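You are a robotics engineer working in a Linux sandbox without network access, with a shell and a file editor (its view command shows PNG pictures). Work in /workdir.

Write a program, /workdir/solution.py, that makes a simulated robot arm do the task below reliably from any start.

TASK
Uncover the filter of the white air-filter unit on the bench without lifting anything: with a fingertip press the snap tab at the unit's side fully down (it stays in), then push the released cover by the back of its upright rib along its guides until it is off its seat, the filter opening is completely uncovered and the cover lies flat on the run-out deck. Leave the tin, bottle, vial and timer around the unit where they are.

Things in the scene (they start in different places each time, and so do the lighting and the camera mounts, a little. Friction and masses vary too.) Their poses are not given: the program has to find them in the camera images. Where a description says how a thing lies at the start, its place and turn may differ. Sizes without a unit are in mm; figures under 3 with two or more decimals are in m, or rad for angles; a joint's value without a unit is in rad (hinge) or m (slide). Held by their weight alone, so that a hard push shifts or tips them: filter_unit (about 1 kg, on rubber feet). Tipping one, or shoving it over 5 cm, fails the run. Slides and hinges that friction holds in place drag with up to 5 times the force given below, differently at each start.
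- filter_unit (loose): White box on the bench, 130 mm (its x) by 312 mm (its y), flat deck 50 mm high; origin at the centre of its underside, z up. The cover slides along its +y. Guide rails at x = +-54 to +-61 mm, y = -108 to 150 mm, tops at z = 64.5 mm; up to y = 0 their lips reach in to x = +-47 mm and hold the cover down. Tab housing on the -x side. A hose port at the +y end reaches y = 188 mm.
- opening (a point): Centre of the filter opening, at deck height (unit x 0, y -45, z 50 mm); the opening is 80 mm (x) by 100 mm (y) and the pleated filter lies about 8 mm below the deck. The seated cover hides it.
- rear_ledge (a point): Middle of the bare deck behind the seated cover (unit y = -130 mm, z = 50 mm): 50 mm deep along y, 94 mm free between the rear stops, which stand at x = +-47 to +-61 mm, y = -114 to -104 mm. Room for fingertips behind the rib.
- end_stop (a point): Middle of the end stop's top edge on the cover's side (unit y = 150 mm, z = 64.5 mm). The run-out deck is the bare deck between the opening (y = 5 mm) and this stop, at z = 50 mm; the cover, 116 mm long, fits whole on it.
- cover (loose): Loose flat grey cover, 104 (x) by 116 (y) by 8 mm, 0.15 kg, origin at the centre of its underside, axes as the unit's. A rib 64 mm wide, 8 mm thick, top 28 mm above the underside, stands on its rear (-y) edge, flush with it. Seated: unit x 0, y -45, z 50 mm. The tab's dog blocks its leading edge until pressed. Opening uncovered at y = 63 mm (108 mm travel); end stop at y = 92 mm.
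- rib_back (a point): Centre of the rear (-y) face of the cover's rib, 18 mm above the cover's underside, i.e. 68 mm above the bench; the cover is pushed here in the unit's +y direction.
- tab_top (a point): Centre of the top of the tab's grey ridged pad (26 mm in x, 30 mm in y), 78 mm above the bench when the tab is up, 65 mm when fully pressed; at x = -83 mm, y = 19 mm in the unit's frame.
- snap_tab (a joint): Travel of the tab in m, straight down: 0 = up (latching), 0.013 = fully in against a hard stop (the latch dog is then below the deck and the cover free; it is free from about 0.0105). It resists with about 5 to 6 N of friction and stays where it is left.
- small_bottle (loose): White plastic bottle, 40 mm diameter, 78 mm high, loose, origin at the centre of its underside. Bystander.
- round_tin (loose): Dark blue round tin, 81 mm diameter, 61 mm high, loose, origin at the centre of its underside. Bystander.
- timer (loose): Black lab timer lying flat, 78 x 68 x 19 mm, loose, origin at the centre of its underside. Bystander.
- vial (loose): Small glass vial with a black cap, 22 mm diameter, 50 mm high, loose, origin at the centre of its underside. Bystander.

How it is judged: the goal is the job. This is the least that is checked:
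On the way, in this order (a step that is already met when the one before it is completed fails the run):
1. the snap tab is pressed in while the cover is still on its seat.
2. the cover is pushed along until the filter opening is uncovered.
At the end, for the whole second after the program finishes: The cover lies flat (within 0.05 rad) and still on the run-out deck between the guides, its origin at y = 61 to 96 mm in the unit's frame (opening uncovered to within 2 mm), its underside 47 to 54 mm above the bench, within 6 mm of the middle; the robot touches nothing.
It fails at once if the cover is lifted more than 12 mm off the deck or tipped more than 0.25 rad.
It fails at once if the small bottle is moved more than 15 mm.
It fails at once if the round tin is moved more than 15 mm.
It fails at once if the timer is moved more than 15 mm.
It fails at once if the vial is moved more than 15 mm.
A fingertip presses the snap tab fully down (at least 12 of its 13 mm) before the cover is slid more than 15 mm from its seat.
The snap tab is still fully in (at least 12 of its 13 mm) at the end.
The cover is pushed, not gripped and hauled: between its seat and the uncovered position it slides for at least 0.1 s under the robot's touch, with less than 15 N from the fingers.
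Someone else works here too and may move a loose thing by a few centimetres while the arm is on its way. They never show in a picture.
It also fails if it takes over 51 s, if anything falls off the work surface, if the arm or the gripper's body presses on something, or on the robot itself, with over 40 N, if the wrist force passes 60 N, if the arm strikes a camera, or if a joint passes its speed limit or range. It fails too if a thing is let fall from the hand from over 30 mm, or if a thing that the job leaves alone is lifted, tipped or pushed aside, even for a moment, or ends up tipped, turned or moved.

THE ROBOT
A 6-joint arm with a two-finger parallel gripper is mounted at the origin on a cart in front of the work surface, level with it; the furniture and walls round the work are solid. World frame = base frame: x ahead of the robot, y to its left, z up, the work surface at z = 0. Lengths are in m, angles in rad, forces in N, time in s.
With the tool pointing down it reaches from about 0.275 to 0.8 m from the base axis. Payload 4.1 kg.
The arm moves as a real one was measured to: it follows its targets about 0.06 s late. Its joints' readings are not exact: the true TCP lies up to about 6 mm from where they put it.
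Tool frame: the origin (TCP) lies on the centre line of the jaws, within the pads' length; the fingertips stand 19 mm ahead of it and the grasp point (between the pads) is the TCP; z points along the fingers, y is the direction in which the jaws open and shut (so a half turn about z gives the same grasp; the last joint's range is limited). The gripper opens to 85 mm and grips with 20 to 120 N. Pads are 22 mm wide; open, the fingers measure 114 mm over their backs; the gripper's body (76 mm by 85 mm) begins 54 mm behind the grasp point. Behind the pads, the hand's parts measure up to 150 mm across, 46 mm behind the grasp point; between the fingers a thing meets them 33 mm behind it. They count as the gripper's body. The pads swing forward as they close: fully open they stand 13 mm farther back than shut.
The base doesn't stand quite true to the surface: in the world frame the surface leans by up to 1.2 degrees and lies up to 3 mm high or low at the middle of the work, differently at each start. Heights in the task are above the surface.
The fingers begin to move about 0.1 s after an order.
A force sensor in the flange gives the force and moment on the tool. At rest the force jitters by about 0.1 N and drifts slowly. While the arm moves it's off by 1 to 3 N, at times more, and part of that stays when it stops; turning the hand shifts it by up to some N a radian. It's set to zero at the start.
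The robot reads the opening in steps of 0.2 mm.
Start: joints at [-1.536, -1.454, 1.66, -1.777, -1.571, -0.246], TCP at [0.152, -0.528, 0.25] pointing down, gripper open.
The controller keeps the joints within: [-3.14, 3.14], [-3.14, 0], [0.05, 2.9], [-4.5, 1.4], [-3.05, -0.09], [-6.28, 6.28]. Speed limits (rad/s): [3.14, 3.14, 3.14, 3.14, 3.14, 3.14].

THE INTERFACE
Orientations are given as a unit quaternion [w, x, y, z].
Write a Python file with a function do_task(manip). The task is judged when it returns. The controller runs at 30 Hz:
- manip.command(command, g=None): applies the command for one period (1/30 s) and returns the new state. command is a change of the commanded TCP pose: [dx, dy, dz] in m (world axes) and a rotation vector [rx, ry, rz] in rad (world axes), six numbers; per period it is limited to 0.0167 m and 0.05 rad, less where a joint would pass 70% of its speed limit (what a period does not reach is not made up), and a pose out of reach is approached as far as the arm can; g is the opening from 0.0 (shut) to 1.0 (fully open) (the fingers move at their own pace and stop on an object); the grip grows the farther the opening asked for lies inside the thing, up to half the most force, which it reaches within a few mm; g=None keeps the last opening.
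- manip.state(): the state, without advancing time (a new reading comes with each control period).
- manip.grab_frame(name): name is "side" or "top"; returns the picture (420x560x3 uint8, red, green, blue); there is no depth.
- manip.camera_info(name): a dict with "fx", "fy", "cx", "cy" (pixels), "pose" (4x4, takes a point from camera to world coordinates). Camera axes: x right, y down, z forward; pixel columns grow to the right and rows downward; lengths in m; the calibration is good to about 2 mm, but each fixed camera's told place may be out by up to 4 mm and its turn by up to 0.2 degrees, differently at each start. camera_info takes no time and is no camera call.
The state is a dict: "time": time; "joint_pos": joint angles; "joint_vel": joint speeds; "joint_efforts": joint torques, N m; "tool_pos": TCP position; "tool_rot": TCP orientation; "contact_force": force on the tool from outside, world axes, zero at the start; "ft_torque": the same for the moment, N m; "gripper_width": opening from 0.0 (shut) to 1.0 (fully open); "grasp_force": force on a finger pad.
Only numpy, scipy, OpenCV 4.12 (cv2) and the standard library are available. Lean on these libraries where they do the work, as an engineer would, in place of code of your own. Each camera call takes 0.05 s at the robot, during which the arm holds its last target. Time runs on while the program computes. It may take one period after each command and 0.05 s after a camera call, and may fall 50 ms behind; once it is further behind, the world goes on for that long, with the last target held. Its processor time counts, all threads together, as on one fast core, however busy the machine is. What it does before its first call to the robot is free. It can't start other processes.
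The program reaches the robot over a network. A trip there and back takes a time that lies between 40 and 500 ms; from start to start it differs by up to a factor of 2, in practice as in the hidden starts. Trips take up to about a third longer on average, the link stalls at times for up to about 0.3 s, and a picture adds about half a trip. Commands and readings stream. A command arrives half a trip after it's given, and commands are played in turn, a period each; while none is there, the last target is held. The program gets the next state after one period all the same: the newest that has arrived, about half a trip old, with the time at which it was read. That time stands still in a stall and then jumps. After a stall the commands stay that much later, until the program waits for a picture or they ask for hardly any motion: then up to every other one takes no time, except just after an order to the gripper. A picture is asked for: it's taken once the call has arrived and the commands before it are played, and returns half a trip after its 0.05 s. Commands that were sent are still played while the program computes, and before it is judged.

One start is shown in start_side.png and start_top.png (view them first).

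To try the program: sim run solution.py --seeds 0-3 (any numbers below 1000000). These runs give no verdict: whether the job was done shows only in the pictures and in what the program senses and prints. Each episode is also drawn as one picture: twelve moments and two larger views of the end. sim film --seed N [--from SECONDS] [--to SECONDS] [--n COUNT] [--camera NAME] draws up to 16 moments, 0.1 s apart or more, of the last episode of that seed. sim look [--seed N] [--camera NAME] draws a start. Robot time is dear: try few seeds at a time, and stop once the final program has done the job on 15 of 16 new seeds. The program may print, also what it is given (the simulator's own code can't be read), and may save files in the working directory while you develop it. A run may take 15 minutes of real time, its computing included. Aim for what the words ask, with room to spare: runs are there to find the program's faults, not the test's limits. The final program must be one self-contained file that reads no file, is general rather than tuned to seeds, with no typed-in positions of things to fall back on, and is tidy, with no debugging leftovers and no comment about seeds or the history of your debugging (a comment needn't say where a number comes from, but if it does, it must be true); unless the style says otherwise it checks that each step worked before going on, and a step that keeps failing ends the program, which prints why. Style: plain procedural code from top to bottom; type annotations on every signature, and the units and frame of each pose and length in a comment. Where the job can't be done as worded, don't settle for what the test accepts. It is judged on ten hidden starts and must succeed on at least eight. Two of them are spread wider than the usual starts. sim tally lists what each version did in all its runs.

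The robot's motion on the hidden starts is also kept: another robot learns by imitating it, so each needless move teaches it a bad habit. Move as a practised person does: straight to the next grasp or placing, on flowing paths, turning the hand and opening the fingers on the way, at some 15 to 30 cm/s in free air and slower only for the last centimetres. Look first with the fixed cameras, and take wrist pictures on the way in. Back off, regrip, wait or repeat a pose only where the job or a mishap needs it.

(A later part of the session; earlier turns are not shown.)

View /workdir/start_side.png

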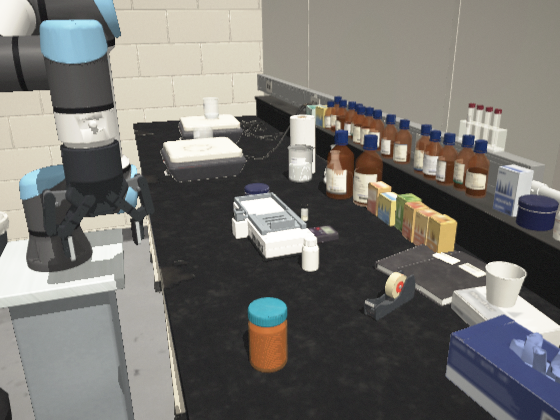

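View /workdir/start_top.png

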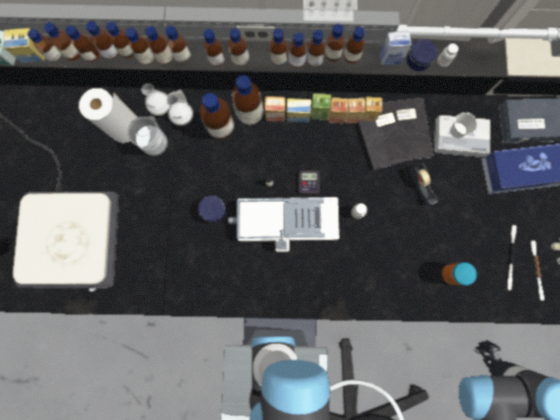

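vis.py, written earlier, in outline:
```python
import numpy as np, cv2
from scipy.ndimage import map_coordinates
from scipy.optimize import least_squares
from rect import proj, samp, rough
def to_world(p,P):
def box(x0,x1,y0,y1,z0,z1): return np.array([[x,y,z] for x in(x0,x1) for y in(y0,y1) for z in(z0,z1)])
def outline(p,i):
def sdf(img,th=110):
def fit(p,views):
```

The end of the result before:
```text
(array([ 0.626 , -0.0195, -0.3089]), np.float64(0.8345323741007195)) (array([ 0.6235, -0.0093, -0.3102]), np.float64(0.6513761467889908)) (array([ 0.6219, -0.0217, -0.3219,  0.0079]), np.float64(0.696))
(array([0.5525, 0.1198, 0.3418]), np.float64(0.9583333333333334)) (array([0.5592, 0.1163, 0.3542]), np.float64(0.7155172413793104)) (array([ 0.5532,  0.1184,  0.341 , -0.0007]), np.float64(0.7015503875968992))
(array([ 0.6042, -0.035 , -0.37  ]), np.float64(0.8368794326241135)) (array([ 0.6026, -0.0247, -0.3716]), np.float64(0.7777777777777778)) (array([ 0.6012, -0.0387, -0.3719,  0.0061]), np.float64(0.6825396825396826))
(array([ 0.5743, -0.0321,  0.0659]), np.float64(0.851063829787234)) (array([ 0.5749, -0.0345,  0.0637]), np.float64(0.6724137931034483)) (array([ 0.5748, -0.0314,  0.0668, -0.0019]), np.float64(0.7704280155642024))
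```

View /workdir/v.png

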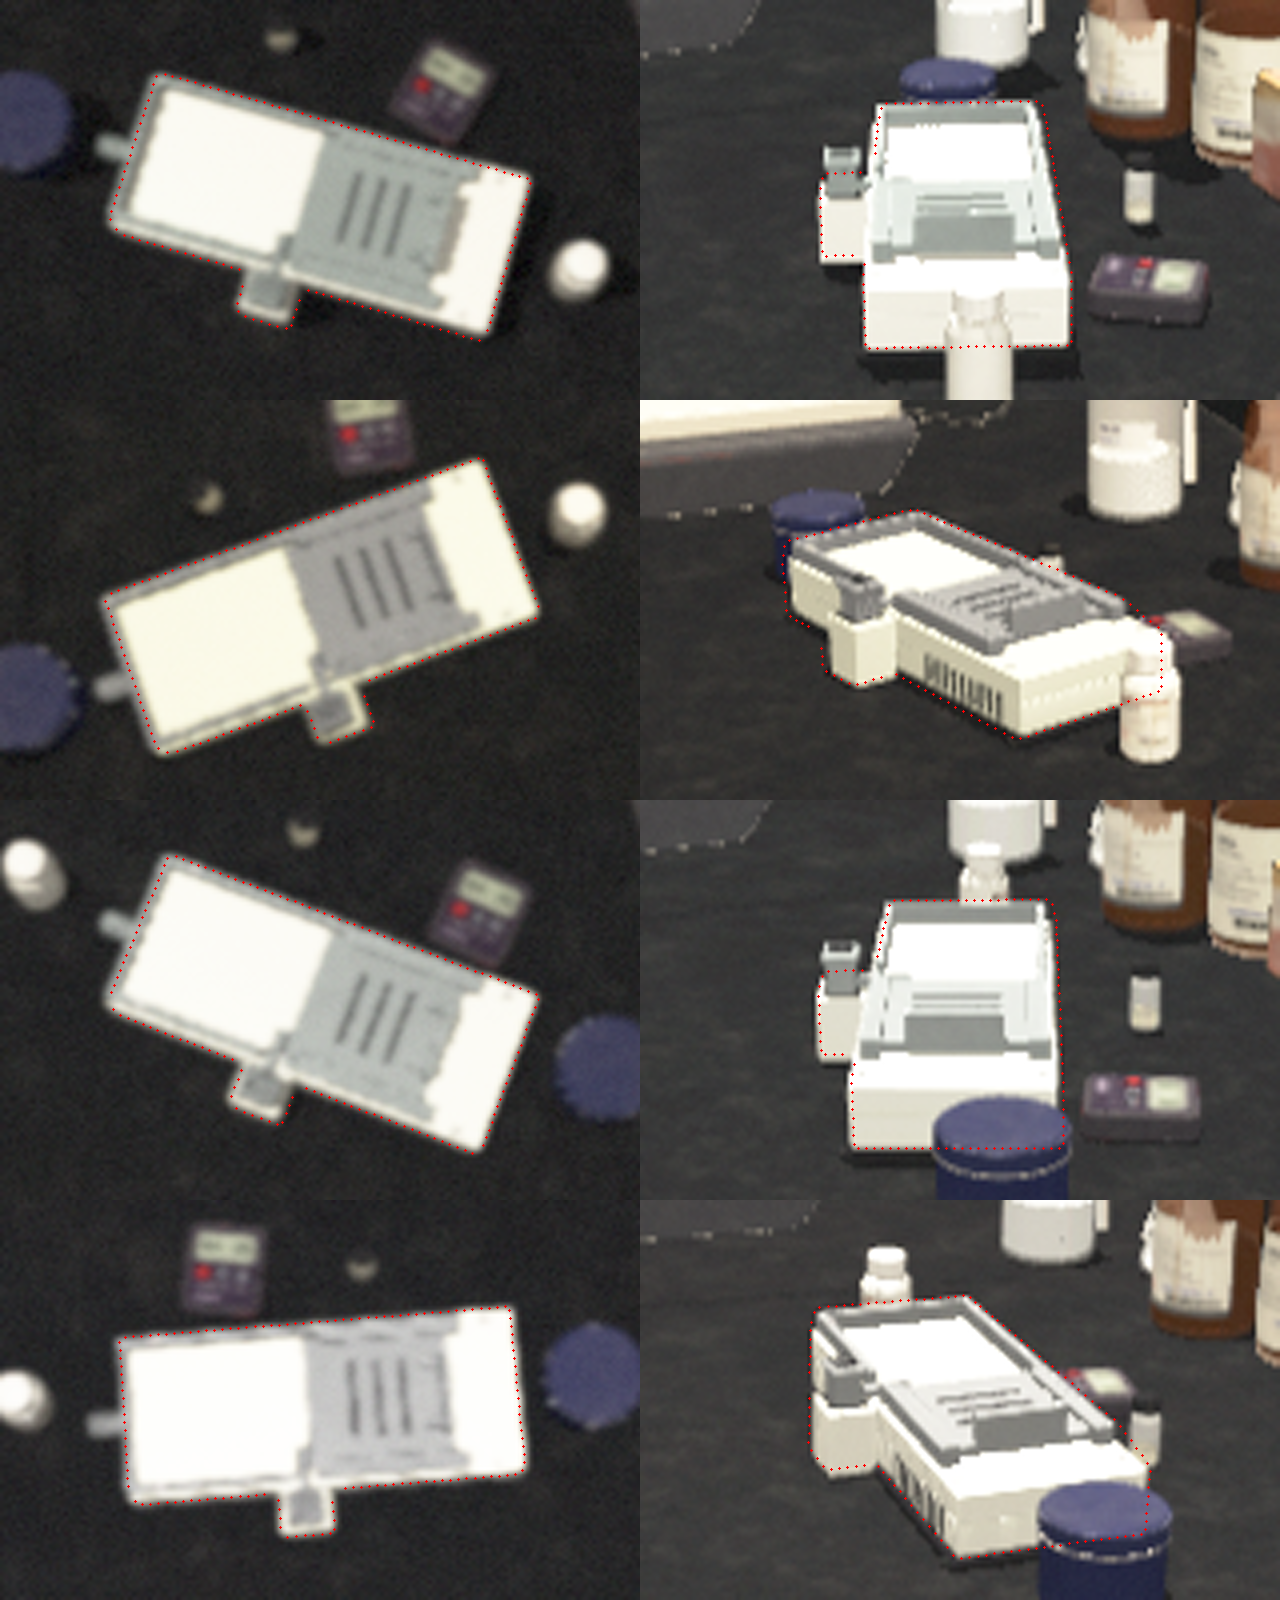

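```bash
cd /workdir; sed -i 's/,\[(sdf(d\[.top.\]),d\[.top_i.\]),(sdf(d\[.side.\]),d\[.side_i.\])\]); print/,[(sdf(d["top"]),d["top_i"]),(sdf(d["side"]),d["side_i"])]); print/; s/if ok<.5/if ok<.35/' exp.py; sim run exp.py --seeds 4-6; python3 -c "import matplotlib"
```

```text
seed 4: ran (18.76 s, 0.27 s of it while the program computed)
  peaks (forces smoothed over 0.04 s; joint_speed as a share of its limit): {'wrist_N': 58.42, 'joint_speed': 0.33}
  printed:
    [ 0.53725496 -0.06912075 -0.32185526] [ 0.53950148 -0.06472107 -0.31627846] 0.5381679389312977
    exp_0.537_-0.069
seed 5: ran (19.72 s, 0.31 s of it while the program computed)
  peaks (forces smoothed over 0.04 s; joint_speed as a share of its limit): {'wrist_N': 51.16, 'joint_speed': 0.28}
  printed:
    [ 0.65663297 -0.03295295 -0.16587936] [ 0.6556399  -0.03231393 -0.16864481] 0.6653386454183267
    exp_0.657_-0.033
seed 6: ran (17.68 s, 0.39 s of it while the program computed)
  peaks (forces smoothed over 0.04 s; joint_speed as a share of its limit): {'wrist_N': 50.19, 'joint_speed': 0.29}
  printed:
    [ 0.50863871 -0.07595286 -0.09622041] [ 0.50988226 -0.0675684  -0.09562151] 0.4576923076923077
    exp_0.509_-0.076
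seed 4 drawn, picture: /workdir/pics/film_7_4.png
seed 5 drawn, picture: /workdir/pics/film_7_5.png
seed 6 drawn, picture: /workdir/pics/film_7_6.png
3 run
Traceback (most recent call last):
  File "<string>", line 1, in <module>
    import matplotlib
ModuleNotFoundError: No module named 'matplotlib'
```

```bash
cd /workdir; cat > an.py <<'E'
import pickle,glob,numpy as np,cv2
from vis import *
np.set_printoptions(precision=1,suppress=True,linewidth=200)
rows=[]
for j,f in enumerate(sorted(glob.glob('data/exp*'))):
    log,fr,p=pickle.load(open(f,'rb')); print(f)
    t=[d['s']['time'] for d in fr]; print(t)
    for k,(s,c) in enumerate(log):
        if s['time']>t[5] and ((s['time']<t[6] and (k%4==0 or s['contact_force'][2]>12)) or (j==1 and k%3==0)): print(k,round(s['time'],2),(s['tool_pos']-c)*1e3,round(s['tool_pos'][2]*1e3,2),s['contact_force'],round(s['grasp_force'],1),round(s['gripper_width'],3))
    for n in('top','side'):
        r=[]
        for d in fr[3:]:
            u,v=proj(d[n+'_i'],to_world(p,[0,0,.04])).astype(int)
            r.append(cv2.resize(d[n][v-60:v+60,u-70:u+70,::-1],None,fx=2,fy=2,interpolation=cv2.INTER_CUBIC))
        rows.append(np.hstack(r))
cv2.imwrite('v.png',np.vstack(rows))
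E
python3 an.py
```

View /workdir/v.png

View /workdir/pics/film_7_4.png

```text
data/exp_0.509_-0.076.pk
[0.2667, 1.35, 2.1583, 3.0083, 3.9, 4.7833, 9.6167, 11.25, 15.1333, 16.275]
84 5.05 [-0.1 -0.6  2. ] 137.03 [ 0.5 -0.9  0. ] 0.0 0.0
88 5.19 [-0.3 -3.   9.3] 133.35 [ 0.8 -1.1  0.7] 0.0 0.0
92 5.33 [-0.4 -2.8  8.6] 121.49 [ 1.  -0.9 -0.5] 0.0 0.0
96 5.46 [-0.2 -0.3  1. ] 112.04 [ 1.2 -0.8 -0.1] 0.0 0.0
100 5.58 [-0.1  0.  -0.1] 110.91 [ 1.2 -1.   0.5] 0.0 0.0
104 5.72 [ 0.  -0.   0.6] 111.02 [ 1.1 -1.   0.5] 0.0 0.0
108 5.86 [ 0. -0.  1.] 110.36 [ 1.  -0.9  0.1] 0.0 0.0
112 5.98 [-0. -0.  1.] 109.35 [ 1.2 -0.6  0.2] 0.0 0.0
116 6.12 [-0.  -0.   0.9] 108.19 [ 0.9 -0.8  0.1] 0.0 0.0
120 6.25 [-0. -0.  1.] 107.21 [ 1.1 -0.5  0.6] 0.0 0.0
124 6.38 [ 0. -0.  1.] 106.15 [ 0.9 -0.5  0.4] 0.0 0.0
128 6.53 [-0.  -0.   0.9] 105.01 [ 0.6 -0.8 -0.1] 0.0 0.0
132 6.66 [-0.  -0.   0.9] 103.94 [ 0.8 -0.7 -0. ] 0.0 0.0
136 6.78 [-0.  0.  1.] 102.93 [ 1.  -0.4  0.4] 0.0 0.0
140 6.92 [ 0.  -0.   0.9] 101.81 [ 1.1 -0.7  0.5] 0.0 0.0
143 7.03 [ 0.1 -0.1  1.2] 101.3 [-3.8  1.1 12.3] 5.9 0.0
144 7.06 [ 0.1 -0.1  1.3] 101.1 [-3.9  1.2 12.5] 5.9 0.0
145 7.09 [ 0.2 -0.1  1.3] 100.87 [-4.2  1.2 12.3] 5.9 0.0
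146 7.12 [ 0.1 -0.1  1.4] 100.64 [-4.   1.  12.4] 5.9 0.0
147 7.15 [ 0.2 -0.1  1.4] 100.44 [-4.   1.  12.4] 5.9 0.0
148 7.19 [ 0.1 -0.   1.4] 100.1 [-4.   0.9 12.4] 5.9 0.0
149 7.22 [ 0.1 -0.   1.4] 99.82 [-4.1  1.  12.3] 5.9 0.0
150 7.26 [ 0.1 -0.1  1.4] 99.57 [-4.1  1.  12.2] 5.9 0.0
151 7.28 [ 0.1 -0.1  1.4] 99.37 [-3.9  0.8 12.6] 5.9 0.0
152 7.32 [ 0.2 -0.   1.5] 99.12 [-4.3  1.4 12.7] 5.9 0.0
153 7.36 [ 0.1 -0.1  1.4] 98.76 [-4.1  1.1 12.9] 5.9 0.0
154 7.38 [ 0.1 -0.1  1.4] 98.57 [-3.9  0.9 12.5] 5.9 0.0
155 7.42 [ 0.1 -0.1  1.4] 98.22 [-4.   1.4 12.5] 5.9 0.0
156 7.45 [ 0.1 -0.   1.4] 98.02 [-4.2  1.1 12.4] 5.9 0.0
157 7.49 [ 0.1 -0.1  1.4] 97.69 [-4.   0.8 12.3] 5.9 0.0
158 7.52 [ 0.1 -0.   1.4] 97.49 [-3.9  0.8 12.3] 5.9 0.0
159 7.56 [ 0.1 -0.1  1.4] 97.16 [-4.1  0.6 12. ] 5.9 0.0
160 7.59 [ 0.1 -0.1  1.4] 96.89 [-4.3  0.7 12.6] 5.9 0.0
161 7.62 [ 0.1 -0.   1.4] 96.68 [-4.1  0.8 12.3] 5.9 0.0
162 7.66 [ 0.2 -0.1  1.4] 96.38 [-4.   1.2 12.7] 5.9 0.0
163 7.68 [ 0.1 -0.1  1.4] 96.15 [-3.9  1.2 12.3] 5.9 0.0
164 7.72 [ 0.1 -0.   1.4] 95.82 [-4.   1.2 12.6] 5.9 0.0
165 7.76 [ 0.1 -0.1  1.4] 95.55 [-3.9  0.9 12.3] 5.9 0.0
166 7.79 [ 0.1 -0.   1.4] 95.29 [-4.   1.  12.5] 5.9 0.0
167 7.83 [ 0.1 -0.   1.3] 95.01 [-4.1  1.1 12.3] 5.9 0.0
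168 7.85 [ 0.1 -0.1  1.4] 94.83 [-4.2  1.4 12.5] 5.9 0.0
169 7.89 [ 0.1 -0.1  1.3] 94.48 [-4.6  1.5 12.6] 5.9 0.0
170 7.92 [ 0.1 -0.1  1.4] 94.27 [-4.5  1.1 12.3] 5.9 0.0
171 7.96 [ 0.1 -0.1  1.3] 93.94 [-4.3  1.1 12.4] 5.9 0.0
172 7.99 [ 0.1 -0.1  1.3] 93.68 [-4.4  1.4 12.3] 5.9 0.0
173 8.02 [ 0.1 -0.1  1.4] 93.48 [-4.3  1.2 12.3] 5.9 0.0
174 8.06 [ 0.1 -0.   1.3] 93.13 [-4.4  1.1 12.2] 5.9 0.0
175 8.09 [ 0.1 -0.   1.3] 92.85 [-4.5  1.1 12.4] 5.9 0.0
176 8.12 [ 0.1 -0.   1.3] 92.6 [-4.6  0.9 12.5] 5.9 0.0
177 8.16 [ 0.1 -0.   1.3] 92.32 [-4.8  1.2 12.6] 5.9 0.0
178 8.18 [ 0.1 -0.   1.4] 92.13 [-4.7  0.9 12.4] 5.9 0.0
179 8.22 [ 0.1 -0.1  1.3] 91.81 [-4.5  1.1 12.3] 5.9 0.0
180 8.25 [ 0.1 -0.   1.4] 91.57 [-4.3  1.2 11.9] 5.9 0.0
181 8.29 [ 0.1 -0.   1.3] 91.25 [-4.7  1.  12.1] 5.9 0.0
182 8.32 [ 0.1 -0.1  1.3] 90.97 [-4.6  1.1 12.5] 5.9 0.0
183 8.36 [ 0.1 -0.   1.3] 90.72 [-4.8  1.1 12.3] 5.9 0.0
184 8.39 [ 0.1 -0.   1.3] 90.44 [-4.7  1.1 12.1] 5.9 0.0
185 8.42 [ 0.1 -0.   1.4] 90.26 [-4.6  1.3 12.3] 5.9 0.0
186 8.46 [ 0.1 -0.   1.3] 89.9 [-4.8  1.1 12.5] 5.9 0.0
187 8.49 [ 0.1 -0.   1.3] 89.63 [-4.6  1.2 12.4] 5.9 0.0
188 8.53 [ 0.1 -0.   1.3] 89.38 [-5.5  1.7 15.4] 7.8 0.0
189 8.56 [ 0.2 -0.1  1.4] 89.22 [-7.8  2.7 22.2] 10.8 0.0
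190 8.59 [ 0.2 -0.1  1.6] 89.12 [-10.2   3.3  27.5] 13.3 0.0
191 8.62 [ 0.3 -0.1  1.8] 89.02 [-12.2   4.1  32.3] 15.7 0.0
192 8.66 [ 0.3 -0.1  1.9] 88.91 [-14.3   4.9  37.1] 18.1 0.0
193 8.69 [ 0.4 -0.2  1.5] 88.84 [-16.4   5.7  42.1] 20.4 0.0
194 8.72 [ 0.5 -0.2  0.5] 88.74 [-17.7   6.3  45.5] 22.2 0.0
195 8.75 [ 0.5 -0.2 -1.1] 88.65 [-19.4   6.9  49.5] 24.2 0.0
196 8.79 [ 0.5 -0.2 -2.9] 88.82 [-16.8   5.9  39.3] 19.2 0.0
197 8.82 [ 0.3 -0.1 -5. ] 89.02 [-11.8   3.5  24.6] 12.1 0.0
200 8.93 [-0.1  0.1 -9.7] 93.15 [ 0.7 -0.6 -0.6] 0.0 0.0
204 9.06 [ -0.1  -0.  -11.5] 104.68 [ 1.4 -1.1  0. ] 0.0 0.0
208 9.19 [ 0.  -0.  -9.3] 117.99 [ 1.2 -1.3  0.4] 0.0 0.0
212 9.32 [ 0.1 -0.  -3.5] 128.48 [ 1.6 -0.9  0.2] 0.0 0.0
data/exp_0.537_-0.069.pk
[0.35, 1.425, 2.4, 3.4, 4.5917, 5.625, 10.6167, 12.275, 16.125, 17.4083]
88 5.82 [-0.  -0.1  0.6] 136.97 [-0.4  1.9  0.2] 0.0 0.0
90 5.89 [-0.4 -0.7  4.7] 136.98 [-0.4  2.1 -0.4] 0.0 0.0
92 5.97 [-0.7 -1.7 10.7] 136.47 [-0.3  1.6  0.6] 0.0 0.0
93 5.99 [-0.9 -2.1 13.5] 135.73 [-0.4  1.6  1.2] 0.0 0.0
96 6.09 [-1.  -2.3 14.9] 128.22 [-0.1  2.1  0.4] 0.0 0.0
99 6.19 [-0.5 -1.1  6.9] 117.93 [-0.8  2.3 -0.1] 0.0 0.0
100 6.22 [-0.4 -0.6  4. ] 115.01 [ 0.3  2.4 -0.2] 0.0 0.0
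102 6.28 [-0.2 -0.1  0.7] 111.69 [-0.9  1.7 -0.6] 0.0 0.0
104 6.36 [-0.1  0.1 -0.2] 110.77 [-0.6  1.5  0.2] 0.0 0.0
105 6.39 [-0.1  0.  -0.2] 110.81 [-0.4  1.4  0.5] 0.0 0.0
108 6.49 [-0.   0.   0.5] 110.94 [-0.3  1.6  0.5] 0.0 0.0
111 6.58 [ 0.  -0.   1.3] 110.94 [-0.6  1.5  0.5] 0.0 0.0
112 6.63 [ 0.  -0.   1.3] 110.66 [-0.4  1.3  0.4] 0.0 0.0
114 6.7 [0.  0.  1.2] 110.11 [-0.1  1.4  0.2] 0.0 0.0
116 6.77 [ 0.  -0.   1.2] 109.57 [-0.1  1.6  0.2] 0.0 0.0
117 6.79 [-0.  -0.   1.3] 109.37 [-0.3  1.6  0.1] 0.0 0.0
120 6.89 [-0.  -0.   1.3] 108.56 [-0.   1.8  0.4] 0.0 0.0
123 7.0 [ 0.  -0.   1.2] 107.7 [-0.   1.5  0.1] 0.0 0.0
124 7.03 [ 0.  -0.   1.2] 107.42 [-0.3  1.7  0.2] 0.0 0.0
126 7.08 [-0.   0.   1.4] 107.08 [-0.3  1.6  0.4] 0.0 0.0
128 7.17 [0.  0.  1.2] 106.36 [-0.2  1.7  0.2] 0.0 0.0
129 7.19 [ 0.  -0.   1.3] 106.18 [-0.1  1.7  0.3] 0.0 0.0
132 7.3 [-0.  -0.   1.2] 105.29 [0.4 1.8 0.4] 0.0 0.0
135 7.39 [ 0.  -0.   1.3] 104.57 [0.1 1.9 0.1] 0.0 0.0
136 7.42 [-0.  -0.   1.3] 104.3 [-0.2  2.   0.2] 0.0 0.0
138 7.49 [-0.   0.   1.3] 103.76 [-0.3  1.9 -0. ] 0.0 0.0
140 7.57 [-0.  -0.   1.2] 103.15 [-0.3  2.   0.2] 0.0 0.0
141 7.58 [ 0.  -0.   1.4] 103.03 [-0.5  2.  -0.1] 0.0 0.0
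144 7.69 [0.  0.  1.3] 102.18 [-0.1  1.9  0.1] 0.0 0.0
147 7.79 [-0.  -0.   1.3] 101.37 [-0.3  2.2  1.8] 1.1 0.0
148 7.82 [ 0.  -0.   1.4] 101.23 [-2.5  2.7  8.2] 4.1 0.0
150 7.89 [ 0.1 -0.1  1.7] 100.93 [-5.1  3.7 11.6] 5.9 0.0
152 7.96 [ 0.1 -0.   1.8] 100.48 [-5.8  3.9 12. ] 5.9 0.0
153 7.99 [ 0.1 -0.   1.8] 100.22 [-5.6  3.8 11.9] 5.9 0.0
154 8.03 [ 0.1 -0.1  1.8] 99.97 [-5.6  3.6 12.1] 5.9 0.0
156 8.09 [ 0.1 -0.   1.8] 99.45 [-5.7  3.4 11.7] 5.9 0.0
159 8.19 [ 0.1 -0.1  1.8] 98.64 [-5.7  3.3 11.9] 5.9 0.0
160 8.22 [ 0.1 -0.1  1.8] 98.37 [-5.5  3.7 12.1] 5.9 0.0
161 8.27 [ 0.1 -0.1  1.7] 98.02 [-5.8  3.8 12.1] 5.9 0.0
162 8.29 [ 0.1 -0.1  1.8] 97.84 [-5.8  3.5 12.1] 5.9 0.0
163 8.32 [ 0.1 -0.1  1.8] 97.58 [-5.9  3.7 12.2] 5.9 0.0
164 8.37 [ 0.1 -0.1  1.7] 97.26 [-5.8  3.6 12. ] 5.9 0.0
165 8.39 [ 0.1 -0.1  1.8] 97.03 [-5.9  3.7 12. ] 5.9 0.0
166 8.43 [ 0.1 -0.1  1.7] 96.69 [-5.8  3.5 12.1] 5.9 0.0
167 8.47 [ 0.1 -0.1  1.7] 96.44 [-6.2  3.7 12.1] 5.9 0.0
168 8.5 [ 0.1 -0.1  1.7] 96.15 [-6.3  3.4 12. ] 5.9 0.0
171 8.57 [ 0.1 -0.1  1.9] 95.54 [-6.1  3.2 11.8] 5.9 0.0
172 8.62 [ 0.1 -0.   1.7] 95.14 [-5.9  3.  12. ] 5.9 0.0
173 8.67 [ 0.1 -0.1  1.7] 94.84 [-5.8  3.  12.1] 5.9 0.0
174 8.7 [ 0.1 -0.1  1.7] 94.55 [-5.8  3.  11.9] 5.9 0.0
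175 8.72 [ 0.1 -0.1  1.8] 94.35 [-6.   3.  12.1] 5.9 0.0
176 8.76 [ 0.1 -0.1  1.7] 94.08 [-6.   2.9 11.9] 5.9 0.0
177 8.78 [ 0.1 -0.1  1.8] 93.89 [-5.9  3.1 12.3] 5.9 0.0
178 8.82 [ 0.1 -0.1  1.8] 93.55 [-6.1  2.8 12. ] 5.9 0.0
179 8.87 [ 0.1 -0.1  1.7] 93.22 [-6.1  2.8 12. ] 5.9 0.0
180 8.9 [ 0.1 -0.1  1.7] 92.96 [-6.   3.  12.3] 5.9 0.0
181 8.93 [ 0.1 -0.1  1.7] 92.67 [-6.1  2.8 12.2] 5.9 0.0
182 8.97 [ 0.1 -0.1  1.7] 92.43 [-5.8  2.7 12.3] 5.9 0.0
183 8.99 [ 0.1 -0.1  1.8] 92.22 [-6.2  2.9 12.1] 5.9 0.0
184 9.03 [ 0.1 -0.1  1.7] 91.95 [-6.3  3.  12. ] 5.9 0.0
185 9.06 [ 0.1 -0.1  1.7] 91.68 [-6.3  2.9 12.3] 5.9 0.0
186 9.09 [ 0.1 -0.1  1.7] 91.41 [-6.1  2.7 12.4] 5.9 0.0
187 9.12 [ 0.1 -0.1  1.8] 91.15 [-6.2  2.7 12.5] 5.9 0.0
188 9.17 [ 0.1 -0.1  1.7] 90.81 [-6.4  2.9 12.8] 5.9 0.0
189 9.19 [ 0.1 -0.1  1.7] 90.61 [-6.5  2.9 12.4] 5.9 0.0
190 9.22 [ 0.1 -0.1  1.7] 90.34 [-6.   2.7 12.7] 5.9 0.0
191 9.26 [ 0.1 -0.1  1.7] 90.08 [-6.3  2.9 12.6] 5.9 0.0
192 9.29 [ 0.1 -0.1  1.7] 89.79 [-6.3  2.8 12.3] 5.9 0.0
193 9.32 [ 0.1 -0.1  1.8] 89.61 [-6.4  2.9 12.2] 5.9 0.0
194 9.36 [ 0.1 -0.1  1.7] 89.26 [-6.2  2.8 12.5] 5.9 0.0
195 9.4 [ 0.1 -0.1  1.8] 89.02 [-9.1  3.6 19.8] 9.7 0.0
196 9.42 [ 0.2 -0.1  2. ] 88.96 [-10.5   4.1  22.4] 11.1 0.0
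197 9.45 [ 0.2 -0.1  2.1] 88.84 [-12.6   4.5  27.5] 13.4 0.0
198 9.49 [ 0.3 -0.2  2.3] 88.73 [-15.2   5.3  33.3] 16.3 0.0
199 9.53 [ 0.3 -0.2  2.4] 88.64 [-17.2   5.6  37.9] 18.6 0.0
200 9.55 [ 0.3 -0.2  2. ] 88.55 [-18.7   6.2  41.4] 20.2 0.0
201 9.59 [ 0.4 -0.2  1. ] 88.46 [-21.8   6.7  46.9] 23.0 0.0
202 9.62 [ 0.5 -0.2 -0.5] 88.39 [-23.4   7.3  51.6] 25.3 0.0
203 9.66 [ 0.5 -0.2 -2.6] 88.27 [-25.1   7.8  56. ] 27.5 0.0
204 9.68 [ 0.5 -0.2 -4.9] 88.3 [-25.2   7.9  54.3] 26.7 0.0
205 9.73 [ 0.3 -0.1 -7.3] 88.63 [-16.7   5.2  30.7] 15.2 0.0
207 9.78 [  0.   -0.  -12.4] 89.6 [ 0.   1.7 -0.7] 0.0 0.0
208 9.82 [ -0.1   0.  -13.9] 91.4 [-0.1  1.3 -0.7] 0.0 0.0
210 9.9 [ -0.1   0.  -15.2] 96.86 [-1.5  1.7 -0.3] 0.0 0.0
212 9.95 [ -0.1   0.  -17.1] 101.42 [-0.5  1.1 -0.5] 0.0 0.0
213 10.0 [ -0.1   0.  -15.1] 106.36 [-0.7  1.4  0. ] 0.0 0.0
216 10.09 [  0.   -0.  -12.9] 115.56 [-0.8  1.7 -0.5] 0.0 0.0
219 10.19 [ 0.1 -0.  -6.9] 124.33 [-0.5  2.6  0.2] 0.0 0.0
222 10.7 [-0.6  3.   0.1] 131.18 [-0.5  2.   0.1] 0.0 0.0
225 10.81 [-2.  10.3  0.3] 131.19 [-0.5  2.1 -0.3] 0.0 0.0
228 10.92 [-3.4 17.6  0.5] 131.09 [-0.5  3.2 -0.5] 0.0 0.0
231 11.01 [-4.7 24.3  0.6] 130.78 [-0.7  3.1  0.3] 0.0 0.0
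234 11.12 [-5.3 27.3  0.7] 130.47 [-1.1  2.5  0.6] 0.0 0.0
237 11.21 [-6.1 31.3  0.8] 130.07 [-1.   2.2  0. ] 0.0 0.0
240 11.31 [-6.3 32.4  0.8] 129.58 [-0.8  2.2 -0.3] 0.0 0.0
243 11.41 [-6.1 31.8  0.8] 129.12 [-0.5  2.8 -0.8] 0.0 0.0
246 11.51 [-5.7 29.7  0.7] 128.58 [ 0.5  2.8 -0.7] 0.0 0.0
249 11.61 [-5.  25.8  0.6] 128.08 [-0.7  2.3 -0.1] 0.0 0.0
252 11.72 [-3.7 19.1  0.4] 127.64 [ 0.2  2.6 -0.3] 0.0 0.0
255 11.81 [-2.6 13.4  0.3] 127.34 [0.1 1.7 0.5] 0.0 0.0
258 12.32 [-0.   0.   0.2] 126.99 [-0.2  2.2 -0. ] 0.0 0.0
261 12.42 [-0.  -0.   3.2] 126.97 [-0.3  2.2  0. ] 0.0 0.0
264 12.52 [ 0.1 -0.   8.1] 126.02 [-0.1  2.1  0.3] 0.0 0.0
267 12.61 [ 0.  -0.  11.9] 122.36 [-0.2  2.5  0.4] 0.0 0.0
270 12.72 [ 0.1 -0.  13.2] 115.41 [-0.7  2.2  0.4] 0.0 0.0
273 12.8 [ 0.  -0.  14.5] 108.92 [-0.3  1.6 -0.1] 0.0 0.0
276 12.93 [ 0.  -0.  10.8] 98.71 [-0.7  1.8  0.5] 0.0 0.0
279 13.03 [-0.   0.   7.4] 91.31 [-0.4  2.   0.2] 0.0 0.0
282 13.12 [-0.1 -0.   3.2] 86.16 [-0.3  2.  -0.5] 0.0 0.0
285 13.22 [-0.4 -0.9  0.2] 83.15 [-0.3  2.3 -0.2] 0.0 0.0
288 13.32 [-0.9 -2.6 -0.1] 82.91 [-0.5  2.   0.7] 0.0 0.0
291 13.43 [-1.4 -4.2 -0. ] 82.97 [-0.2  2.3  0.2] 0.0 0.0
294 13.52 [-1.9 -5.9 -0. ] 82.99 [-0.3  1.5  0.1] 0.0 0.0
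297 13.62 [-2.4 -7.2 -0. ] 82.97 [-0.7  2.1 -0.2] 0.0 0.0
300 13.72 [-2.8 -8.4 -0. ] 82.99 [-0.7  1.7 -0.1] 0.0 0.0
303 13.81 [-3.2 -9.9 -0. ] 82.99 [-0.1  1.2 -0.3] 0.0 0.0
306 13.92 [ -3.4 -10.4  -0. ] 82.97 [-0.3  1.2 -0.4] 0.2 0.0
309 14.03 [ -3.5 -10.6  -0. ] 82.95 [-1.2  1.4  0. ] 0.2 0.0
312 14.12 [ -3.7 -11.1  -0. ] 83.0 [-0.3  2.2 -0.8] 0.2 0.0
315 14.22 [ -3.8 -11.6  -0.1] 82.95 [-0.5  1.5 -0.4] 0.2 0.0
318 14.3 [ -4.5 -13.7  -0. ] 82.99 [-1.   1.4 -1. ] 0.2 0.0
321 14.4 [ -4.6 -13.8  -0. ] 82.96 [ 0.1  0.8 -0.5] 0.2 0.0
324 14.52 [ -4.1 -12.6  -0. ] 82.99 [-0.6  1.   0.4] 0.2 0.0
327 14.62 [ -3.9 -11.8  -0. ] 82.96 [-0.7  1.9  0.3] 0.2 0.0
330 14.71 [ -4.2 -12.8  -0. ] 82.96 [-1.   1.8 -0.7] 0.2 0.0
333 14.81 [ -4.  -12.3  -0. ] 82.96 [-0.7  0.7 -0. ] 0.2 0.0
336 14.93 [ -3.5 -10.5  -0. ] 82.96 [-0.1  1.3 -0.6] 0.2 0.0
339 15.02 [ -3.4 -10.3  -0.1] 82.95 [-0.6  1.1 -0.7] 0.2 0.0
342 15.12 [-3.1 -9.5 -0. ] 82.95 [-0.5  1.8 -0.6] 0.2 0.0
345 15.22 [-2.8 -8.4 -0. ] 82.95 [-0.5  1.6 -0.7] 0.2 0.0
348 15.32 [-2.3 -6.8 -0. ] 82.95 [-0.1  1.4 -0.7] 0.2 0.0
351 15.42 [-1.9 -5.9 -0.1] 82.95 [-0.4  1.4  0.3] 0.2 0.0
354 15.53 [-1.4 -4.1 -0. ] 82.95 [-0.5  1.1 -0.3] 0.2 0.0
357 15.62 [-0.9 -2.5 -0. ] 82.96 [-0.9  1.6 -0.4] 0.2 0.0
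360 16.16 [-0.   0.  -0.4] 82.97 [-0.5  1.6  0. ] 0.1 0.0
363 16.26 [ 0.2  0.6 -5.6] 82.98 [-0.4  1.5 -0.1] 0.1 0.0
366 16.36 [  0.3   1.5 -13.5] 85.05 [-0.7  2.  -1.1] 0.0 0.0
369 16.46 [  0.5   2.1 -19.4] 92.31 [-0.3  1.8 -0.8] 0.0 0.0
372 16.57 [  0.7   2.4 -21.5] 105.04 [ 0.   0.9 -0.9] 0.0 0.0
375 16.66 [  0.8   2.5 -23.2] 118.05 [ 0.2  1.5 -0.7] 0.0 0.0
378 16.76 [  0.8   2.3 -21.4] 133.06 [ 0.3  2.  -0.4] 0.0 0.0
381 16.87 [  0.6   1.7 -16. ] 148.47 [-0.5  2.5  0.1] 0.0 0.0
384 16.95 [  0.5   1.2 -11.1] 158.5 [-0.3  2.3  0.7] 0.0 0.0
data/exp_0.657_-0.033.pk
[0.5, 1.6417, 2.6917, 3.8167, 4.8583, 5.95, 11.425, 13.0917, 16.9833, 18.2417]
104 6.17 [ 0.3 -0.3  7.7] 136.93 [ 1.4 -0.2  0.6] 0.0 0.0
108 6.3 [ 0.7 -0.5 15. ] 130.7 [ 0.6 -0.1  0.6] 0.0 0.0
112 6.43 [ 0.2 -0.2  6.1] 117.12 [ 1.3  0.2 -0.7] 0.0 0.0
116 6.58 [-0.2  0.1 -0.3] 110.69 [ 1.4 -0.2  0. ] 0.0 0.0
120 6.7 [-0.  -0.   0.2] 110.93 [ 1.5 -0.2  0.3] 0.0 0.0
124 6.84 [ 0.  -0.   1.2] 110.84 [ 1.5 -0.6  0.1] 0.0 0.0
128 6.97 [-0.   0.   1.2] 109.76 [1.3 0.1 0. ] 0.0 0.0
132 7.1 [-0.   0.   1.2] 108.75 [ 1.3 -0.2  0.1] 0.0 0.0
136 7.23 [0.  0.  1.2] 107.69 [ 1.1 -0.3 -0.1] 0.0 0.0
140 7.38 [-0.   0.   1.2] 106.56 [ 1.4 -0.3  0.2] 0.0 0.0
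144 7.51 [-0.   0.   1.2] 105.49 [1.2 0.1 0.2] 0.0 0.0
148 7.63 [ 0.  -0.   1.2] 104.5 [ 1.2 -0.1  0.1] 0.0 0.0
152 7.78 [ 0.  -0.   1.2] 103.39 [ 1.1 -0.1  0.2] 0.0 0.0
156 7.89 [0.  0.  1.4] 102.5 [ 1.2 -0.1  0. ] 0.0 0.0
160 8.03 [0.  0.  1.4] 101.42 [1.6 0.3 0.2] 0.0 0.0
164 8.17 [0.  0.  1.3] 100.29 [1.1 0.1 0.4] 0.0 0.0
168 8.31 [ 0.  -0.   1.2] 99.18 [1.3 0.  0.2] 0.0 0.0
172 8.44 [ 0.  -0.   1.2] 98.09 [1.5 0.  0.2] 0.0 0.0
176 8.57 [-0.  -0.   1.3] 97.07 [1.7 0.  0.2] 0.0 0.0
180 8.7 [ 0.1 -0.   1.6] 96.29 [-2.   0.7  9.8] 4.7 0.0
181 8.74 [ 0.2 -0.   1.7] 96.2 [-3.9  0.8 12.2] 5.9 0.0
182 8.78 [ 0.2 -0.   1.8] 96.03 [-3.9  0.9 12.3] 5.9 0.0
183 8.81 [ 0.2 -0.   1.9] 95.84 [-4.1  1.  12.4] 5.9 0.0
184 8.84 [0.2 0.  1.9] 95.57 [-4.2  0.9 12.3] 5.9 0.0
185 8.88 [ 0.2 -0.   1.9] 95.3 [-4.2  0.9 12.5] 5.9 0.0
186 8.91 [0.2 0.  1.9] 95.05 [-4.4  0.7 12.1] 5.9 0.0
187 8.93 [0.2 0.  2. ] 94.87 [-4.3  0.7 12.4] 5.9 0.0
188 8.97 [0.2 0.  1.9] 94.52 [-4.3  0.8 12.2] 5.9 0.0
189 8.99 [ 0.2 -0.   2.1] 94.39 [-4.4  0.6 12.3] 5.9 0.0
190 9.03 [0.2 0.  2. ] 94.07 [-4.3  0.8 12. ] 5.9 0.0
191 9.07 [0.2 0.  2. ] 93.75 [-4.2  1.  12.3] 5.9 0.0
192 9.11 [0.2 0.  1.9] 93.48 [-4.2  1.5 12.3] 5.9 0.0
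193 9.14 [0.1 0.  1.9] 93.16 [-4.1  1.1 12.4] 5.9 0.0
194 9.18 [0.2 0.  1.9] 92.93 [-4.1  1.4 12.4] 5.9 0.0
195 9.21 [0.2 0.  1.9] 92.68 [-4.1  1.3 12.4] 5.9 0.0
196 9.22 [0.2 0.  2.1] 92.55 [-4.   1.5 12.1] 5.9 0.0
197 9.28 [0.2 0.  1.9] 92.13 [-4.   1.1 12.5] 5.9 0.0
198 9.31 [0.2 0.  1.9] 91.88 [-4.2  1.3 12.7] 5.9 0.0
199 9.34 [0.2 0.1 1.9] 91.62 [-4.   1.4 12.5] 5.9 0.0
200 9.37 [0.2 0.  2. ] 91.4 [-4.1  1.4 12.7] 5.9 0.0
201 9.41 [0.2 0.  1.9] 91.07 [-4.2  1.2 12.2] 5.9 0.0
202 9.44 [0.2 0.  1.9] 90.81 [-4.3  1.4 12.5] 5.9 0.0
203 9.47 [0.2 0.1 1.9] 90.53 [-4.4  1.1 12.3] 5.9 0.0
204 9.51 [0.2 0.  1.9] 90.27 [-4.2  1.1 12.4] 5.9 0.0
205 9.53 [0.2 0.1 2. ] 90.06 [-4.3  1.1 12.3] 5.9 0.0
206 9.57 [0.2 0.  2. ] 89.75 [-4.2  1.3 12.3] 5.9 0.0
207 9.61 [0.2 0.  1.9] 89.48 [-4.2  1.4 12.8] 5.9 0.0
208 9.64 [0.2 0.1 1.9] 89.18 [-4.1  1.3 12.5] 5.9 0.0
209 9.67 [0.2 0.  2. ] 89.02 [-3.9  1.3 12.6] 5.9 0.0
210 9.7 [0.2 0.1 2. ] 88.74 [-3.9  1.6 12.3] 5.9 0.0
211 9.74 [0.2 0.1 1.9] 88.37 [-3.8  1.4 12.3] 5.9 0.0
212 9.78 [0.2 0.1 1.9] 88.13 [-4.1  1.4 12.3] 5.9 0.0
213 9.8 [0.2 0.1 2. ] 87.93 [-3.9  1.5 12.4] 5.9 0.0
214 9.83 [0.2 0.1 2. ] 87.66 [-4.2  1.6 12.6] 5.9 0.0
215 9.87 [0.2 0.1 2. ] 87.38 [-4.1  1.9 12.5] 5.9 0.0
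216 9.9 [0.2 0.1 2. ] 87.13 [-4.2  2.  12.4] 5.9 0.0
217 9.94 [0.2 0.1 1.9] 86.78 [-4.1  1.6 12. ] 5.9 0.0
218 9.97 [0.2 0.1 1.9] 86.53 [-4.   1.9 12.1] 5.9 0.0
219 10.01 [0.2 0.1 1.9] 86.26 [-4.   1.6 12.1] 5.9 0.0
220 10.04 [0.2 0.1 1.9] 85.99 [-4.1  1.7 12.3] 5.9 0.0
221 10.07 [0.2 0.1 1.9] 85.69 [-4.   1.4 12.2] 5.9 0.0
222 10.11 [0.2 0.1 1.9] 85.48 [-3.6  1.9 12.1] 5.9 0.0
224 10.18 [0.2 0.1 1.9] 84.91 [-4.3  1.8 13.8] 7.0 0.0
225 10.21 [0.2 0.1 2.1] 84.79 [-6.7  2.2 19.2] 9.5 0.0
226 10.24 [0.3 0.1 2.2] 84.69 [-8.7  2.5 22.6] 11.3 0.0
227 10.28 [0.3 0.1 2.4] 84.59 [-10.3   2.7  25.7] 12.9 0.0
228 10.31 [0.4 0.  2.6] 84.54 [-11.8   2.9  29.4] 14.6 0.0
229 10.33 [0.4 0.1 2.8] 84.49 [-12.9   3.   31.9] 15.8 0.0
230 10.38 [0.5 0.1 3. ] 84.4 [-15.    3.1  36. ] 17.8 0.0
231 10.41 [0.5 0.  2.6] 84.33 [-16.6   3.5  39.4] 19.5 0.0
232 10.44 [0.5 0.  1.6] 84.22 [-18.2   4.   42.7] 21.1 0.0
233 10.47 [0.6 0.  0. ] 84.16 [-19.3   4.1  45. ] 22.3 0.0
234 10.51 [ 0.6 -0.  -2. ] 84.11 [-21.1   4.3  48.6] 24.2 0.0
235 10.54 [ 0.6  0.  -4.3] 84.17 [-19.4   4.2  43.2] 21.4 0.0
236 10.57 [ 0.5  0.1 -6.7] 84.37 [-15.7   3.6  33. ] 16.2 0.0
237 10.6 [ 0.3  0.1 -9.3] 84.77 [-7.6  2.2 14.5] 7.3 0.0
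240 10.71 [ -0.1   0.  -14.5] 89.4 [ 1.2  0.2 -0.5] 0.0 0.0
244 10.84 [ -0.    0.  -15.1] 101.53 [ 1.2  0.2 -0.7] 0.0 0.0
248 10.97 [  0.   -0.  -11.2] 113.89 [1.4 0.3 0.4] 0.0 0.0
```

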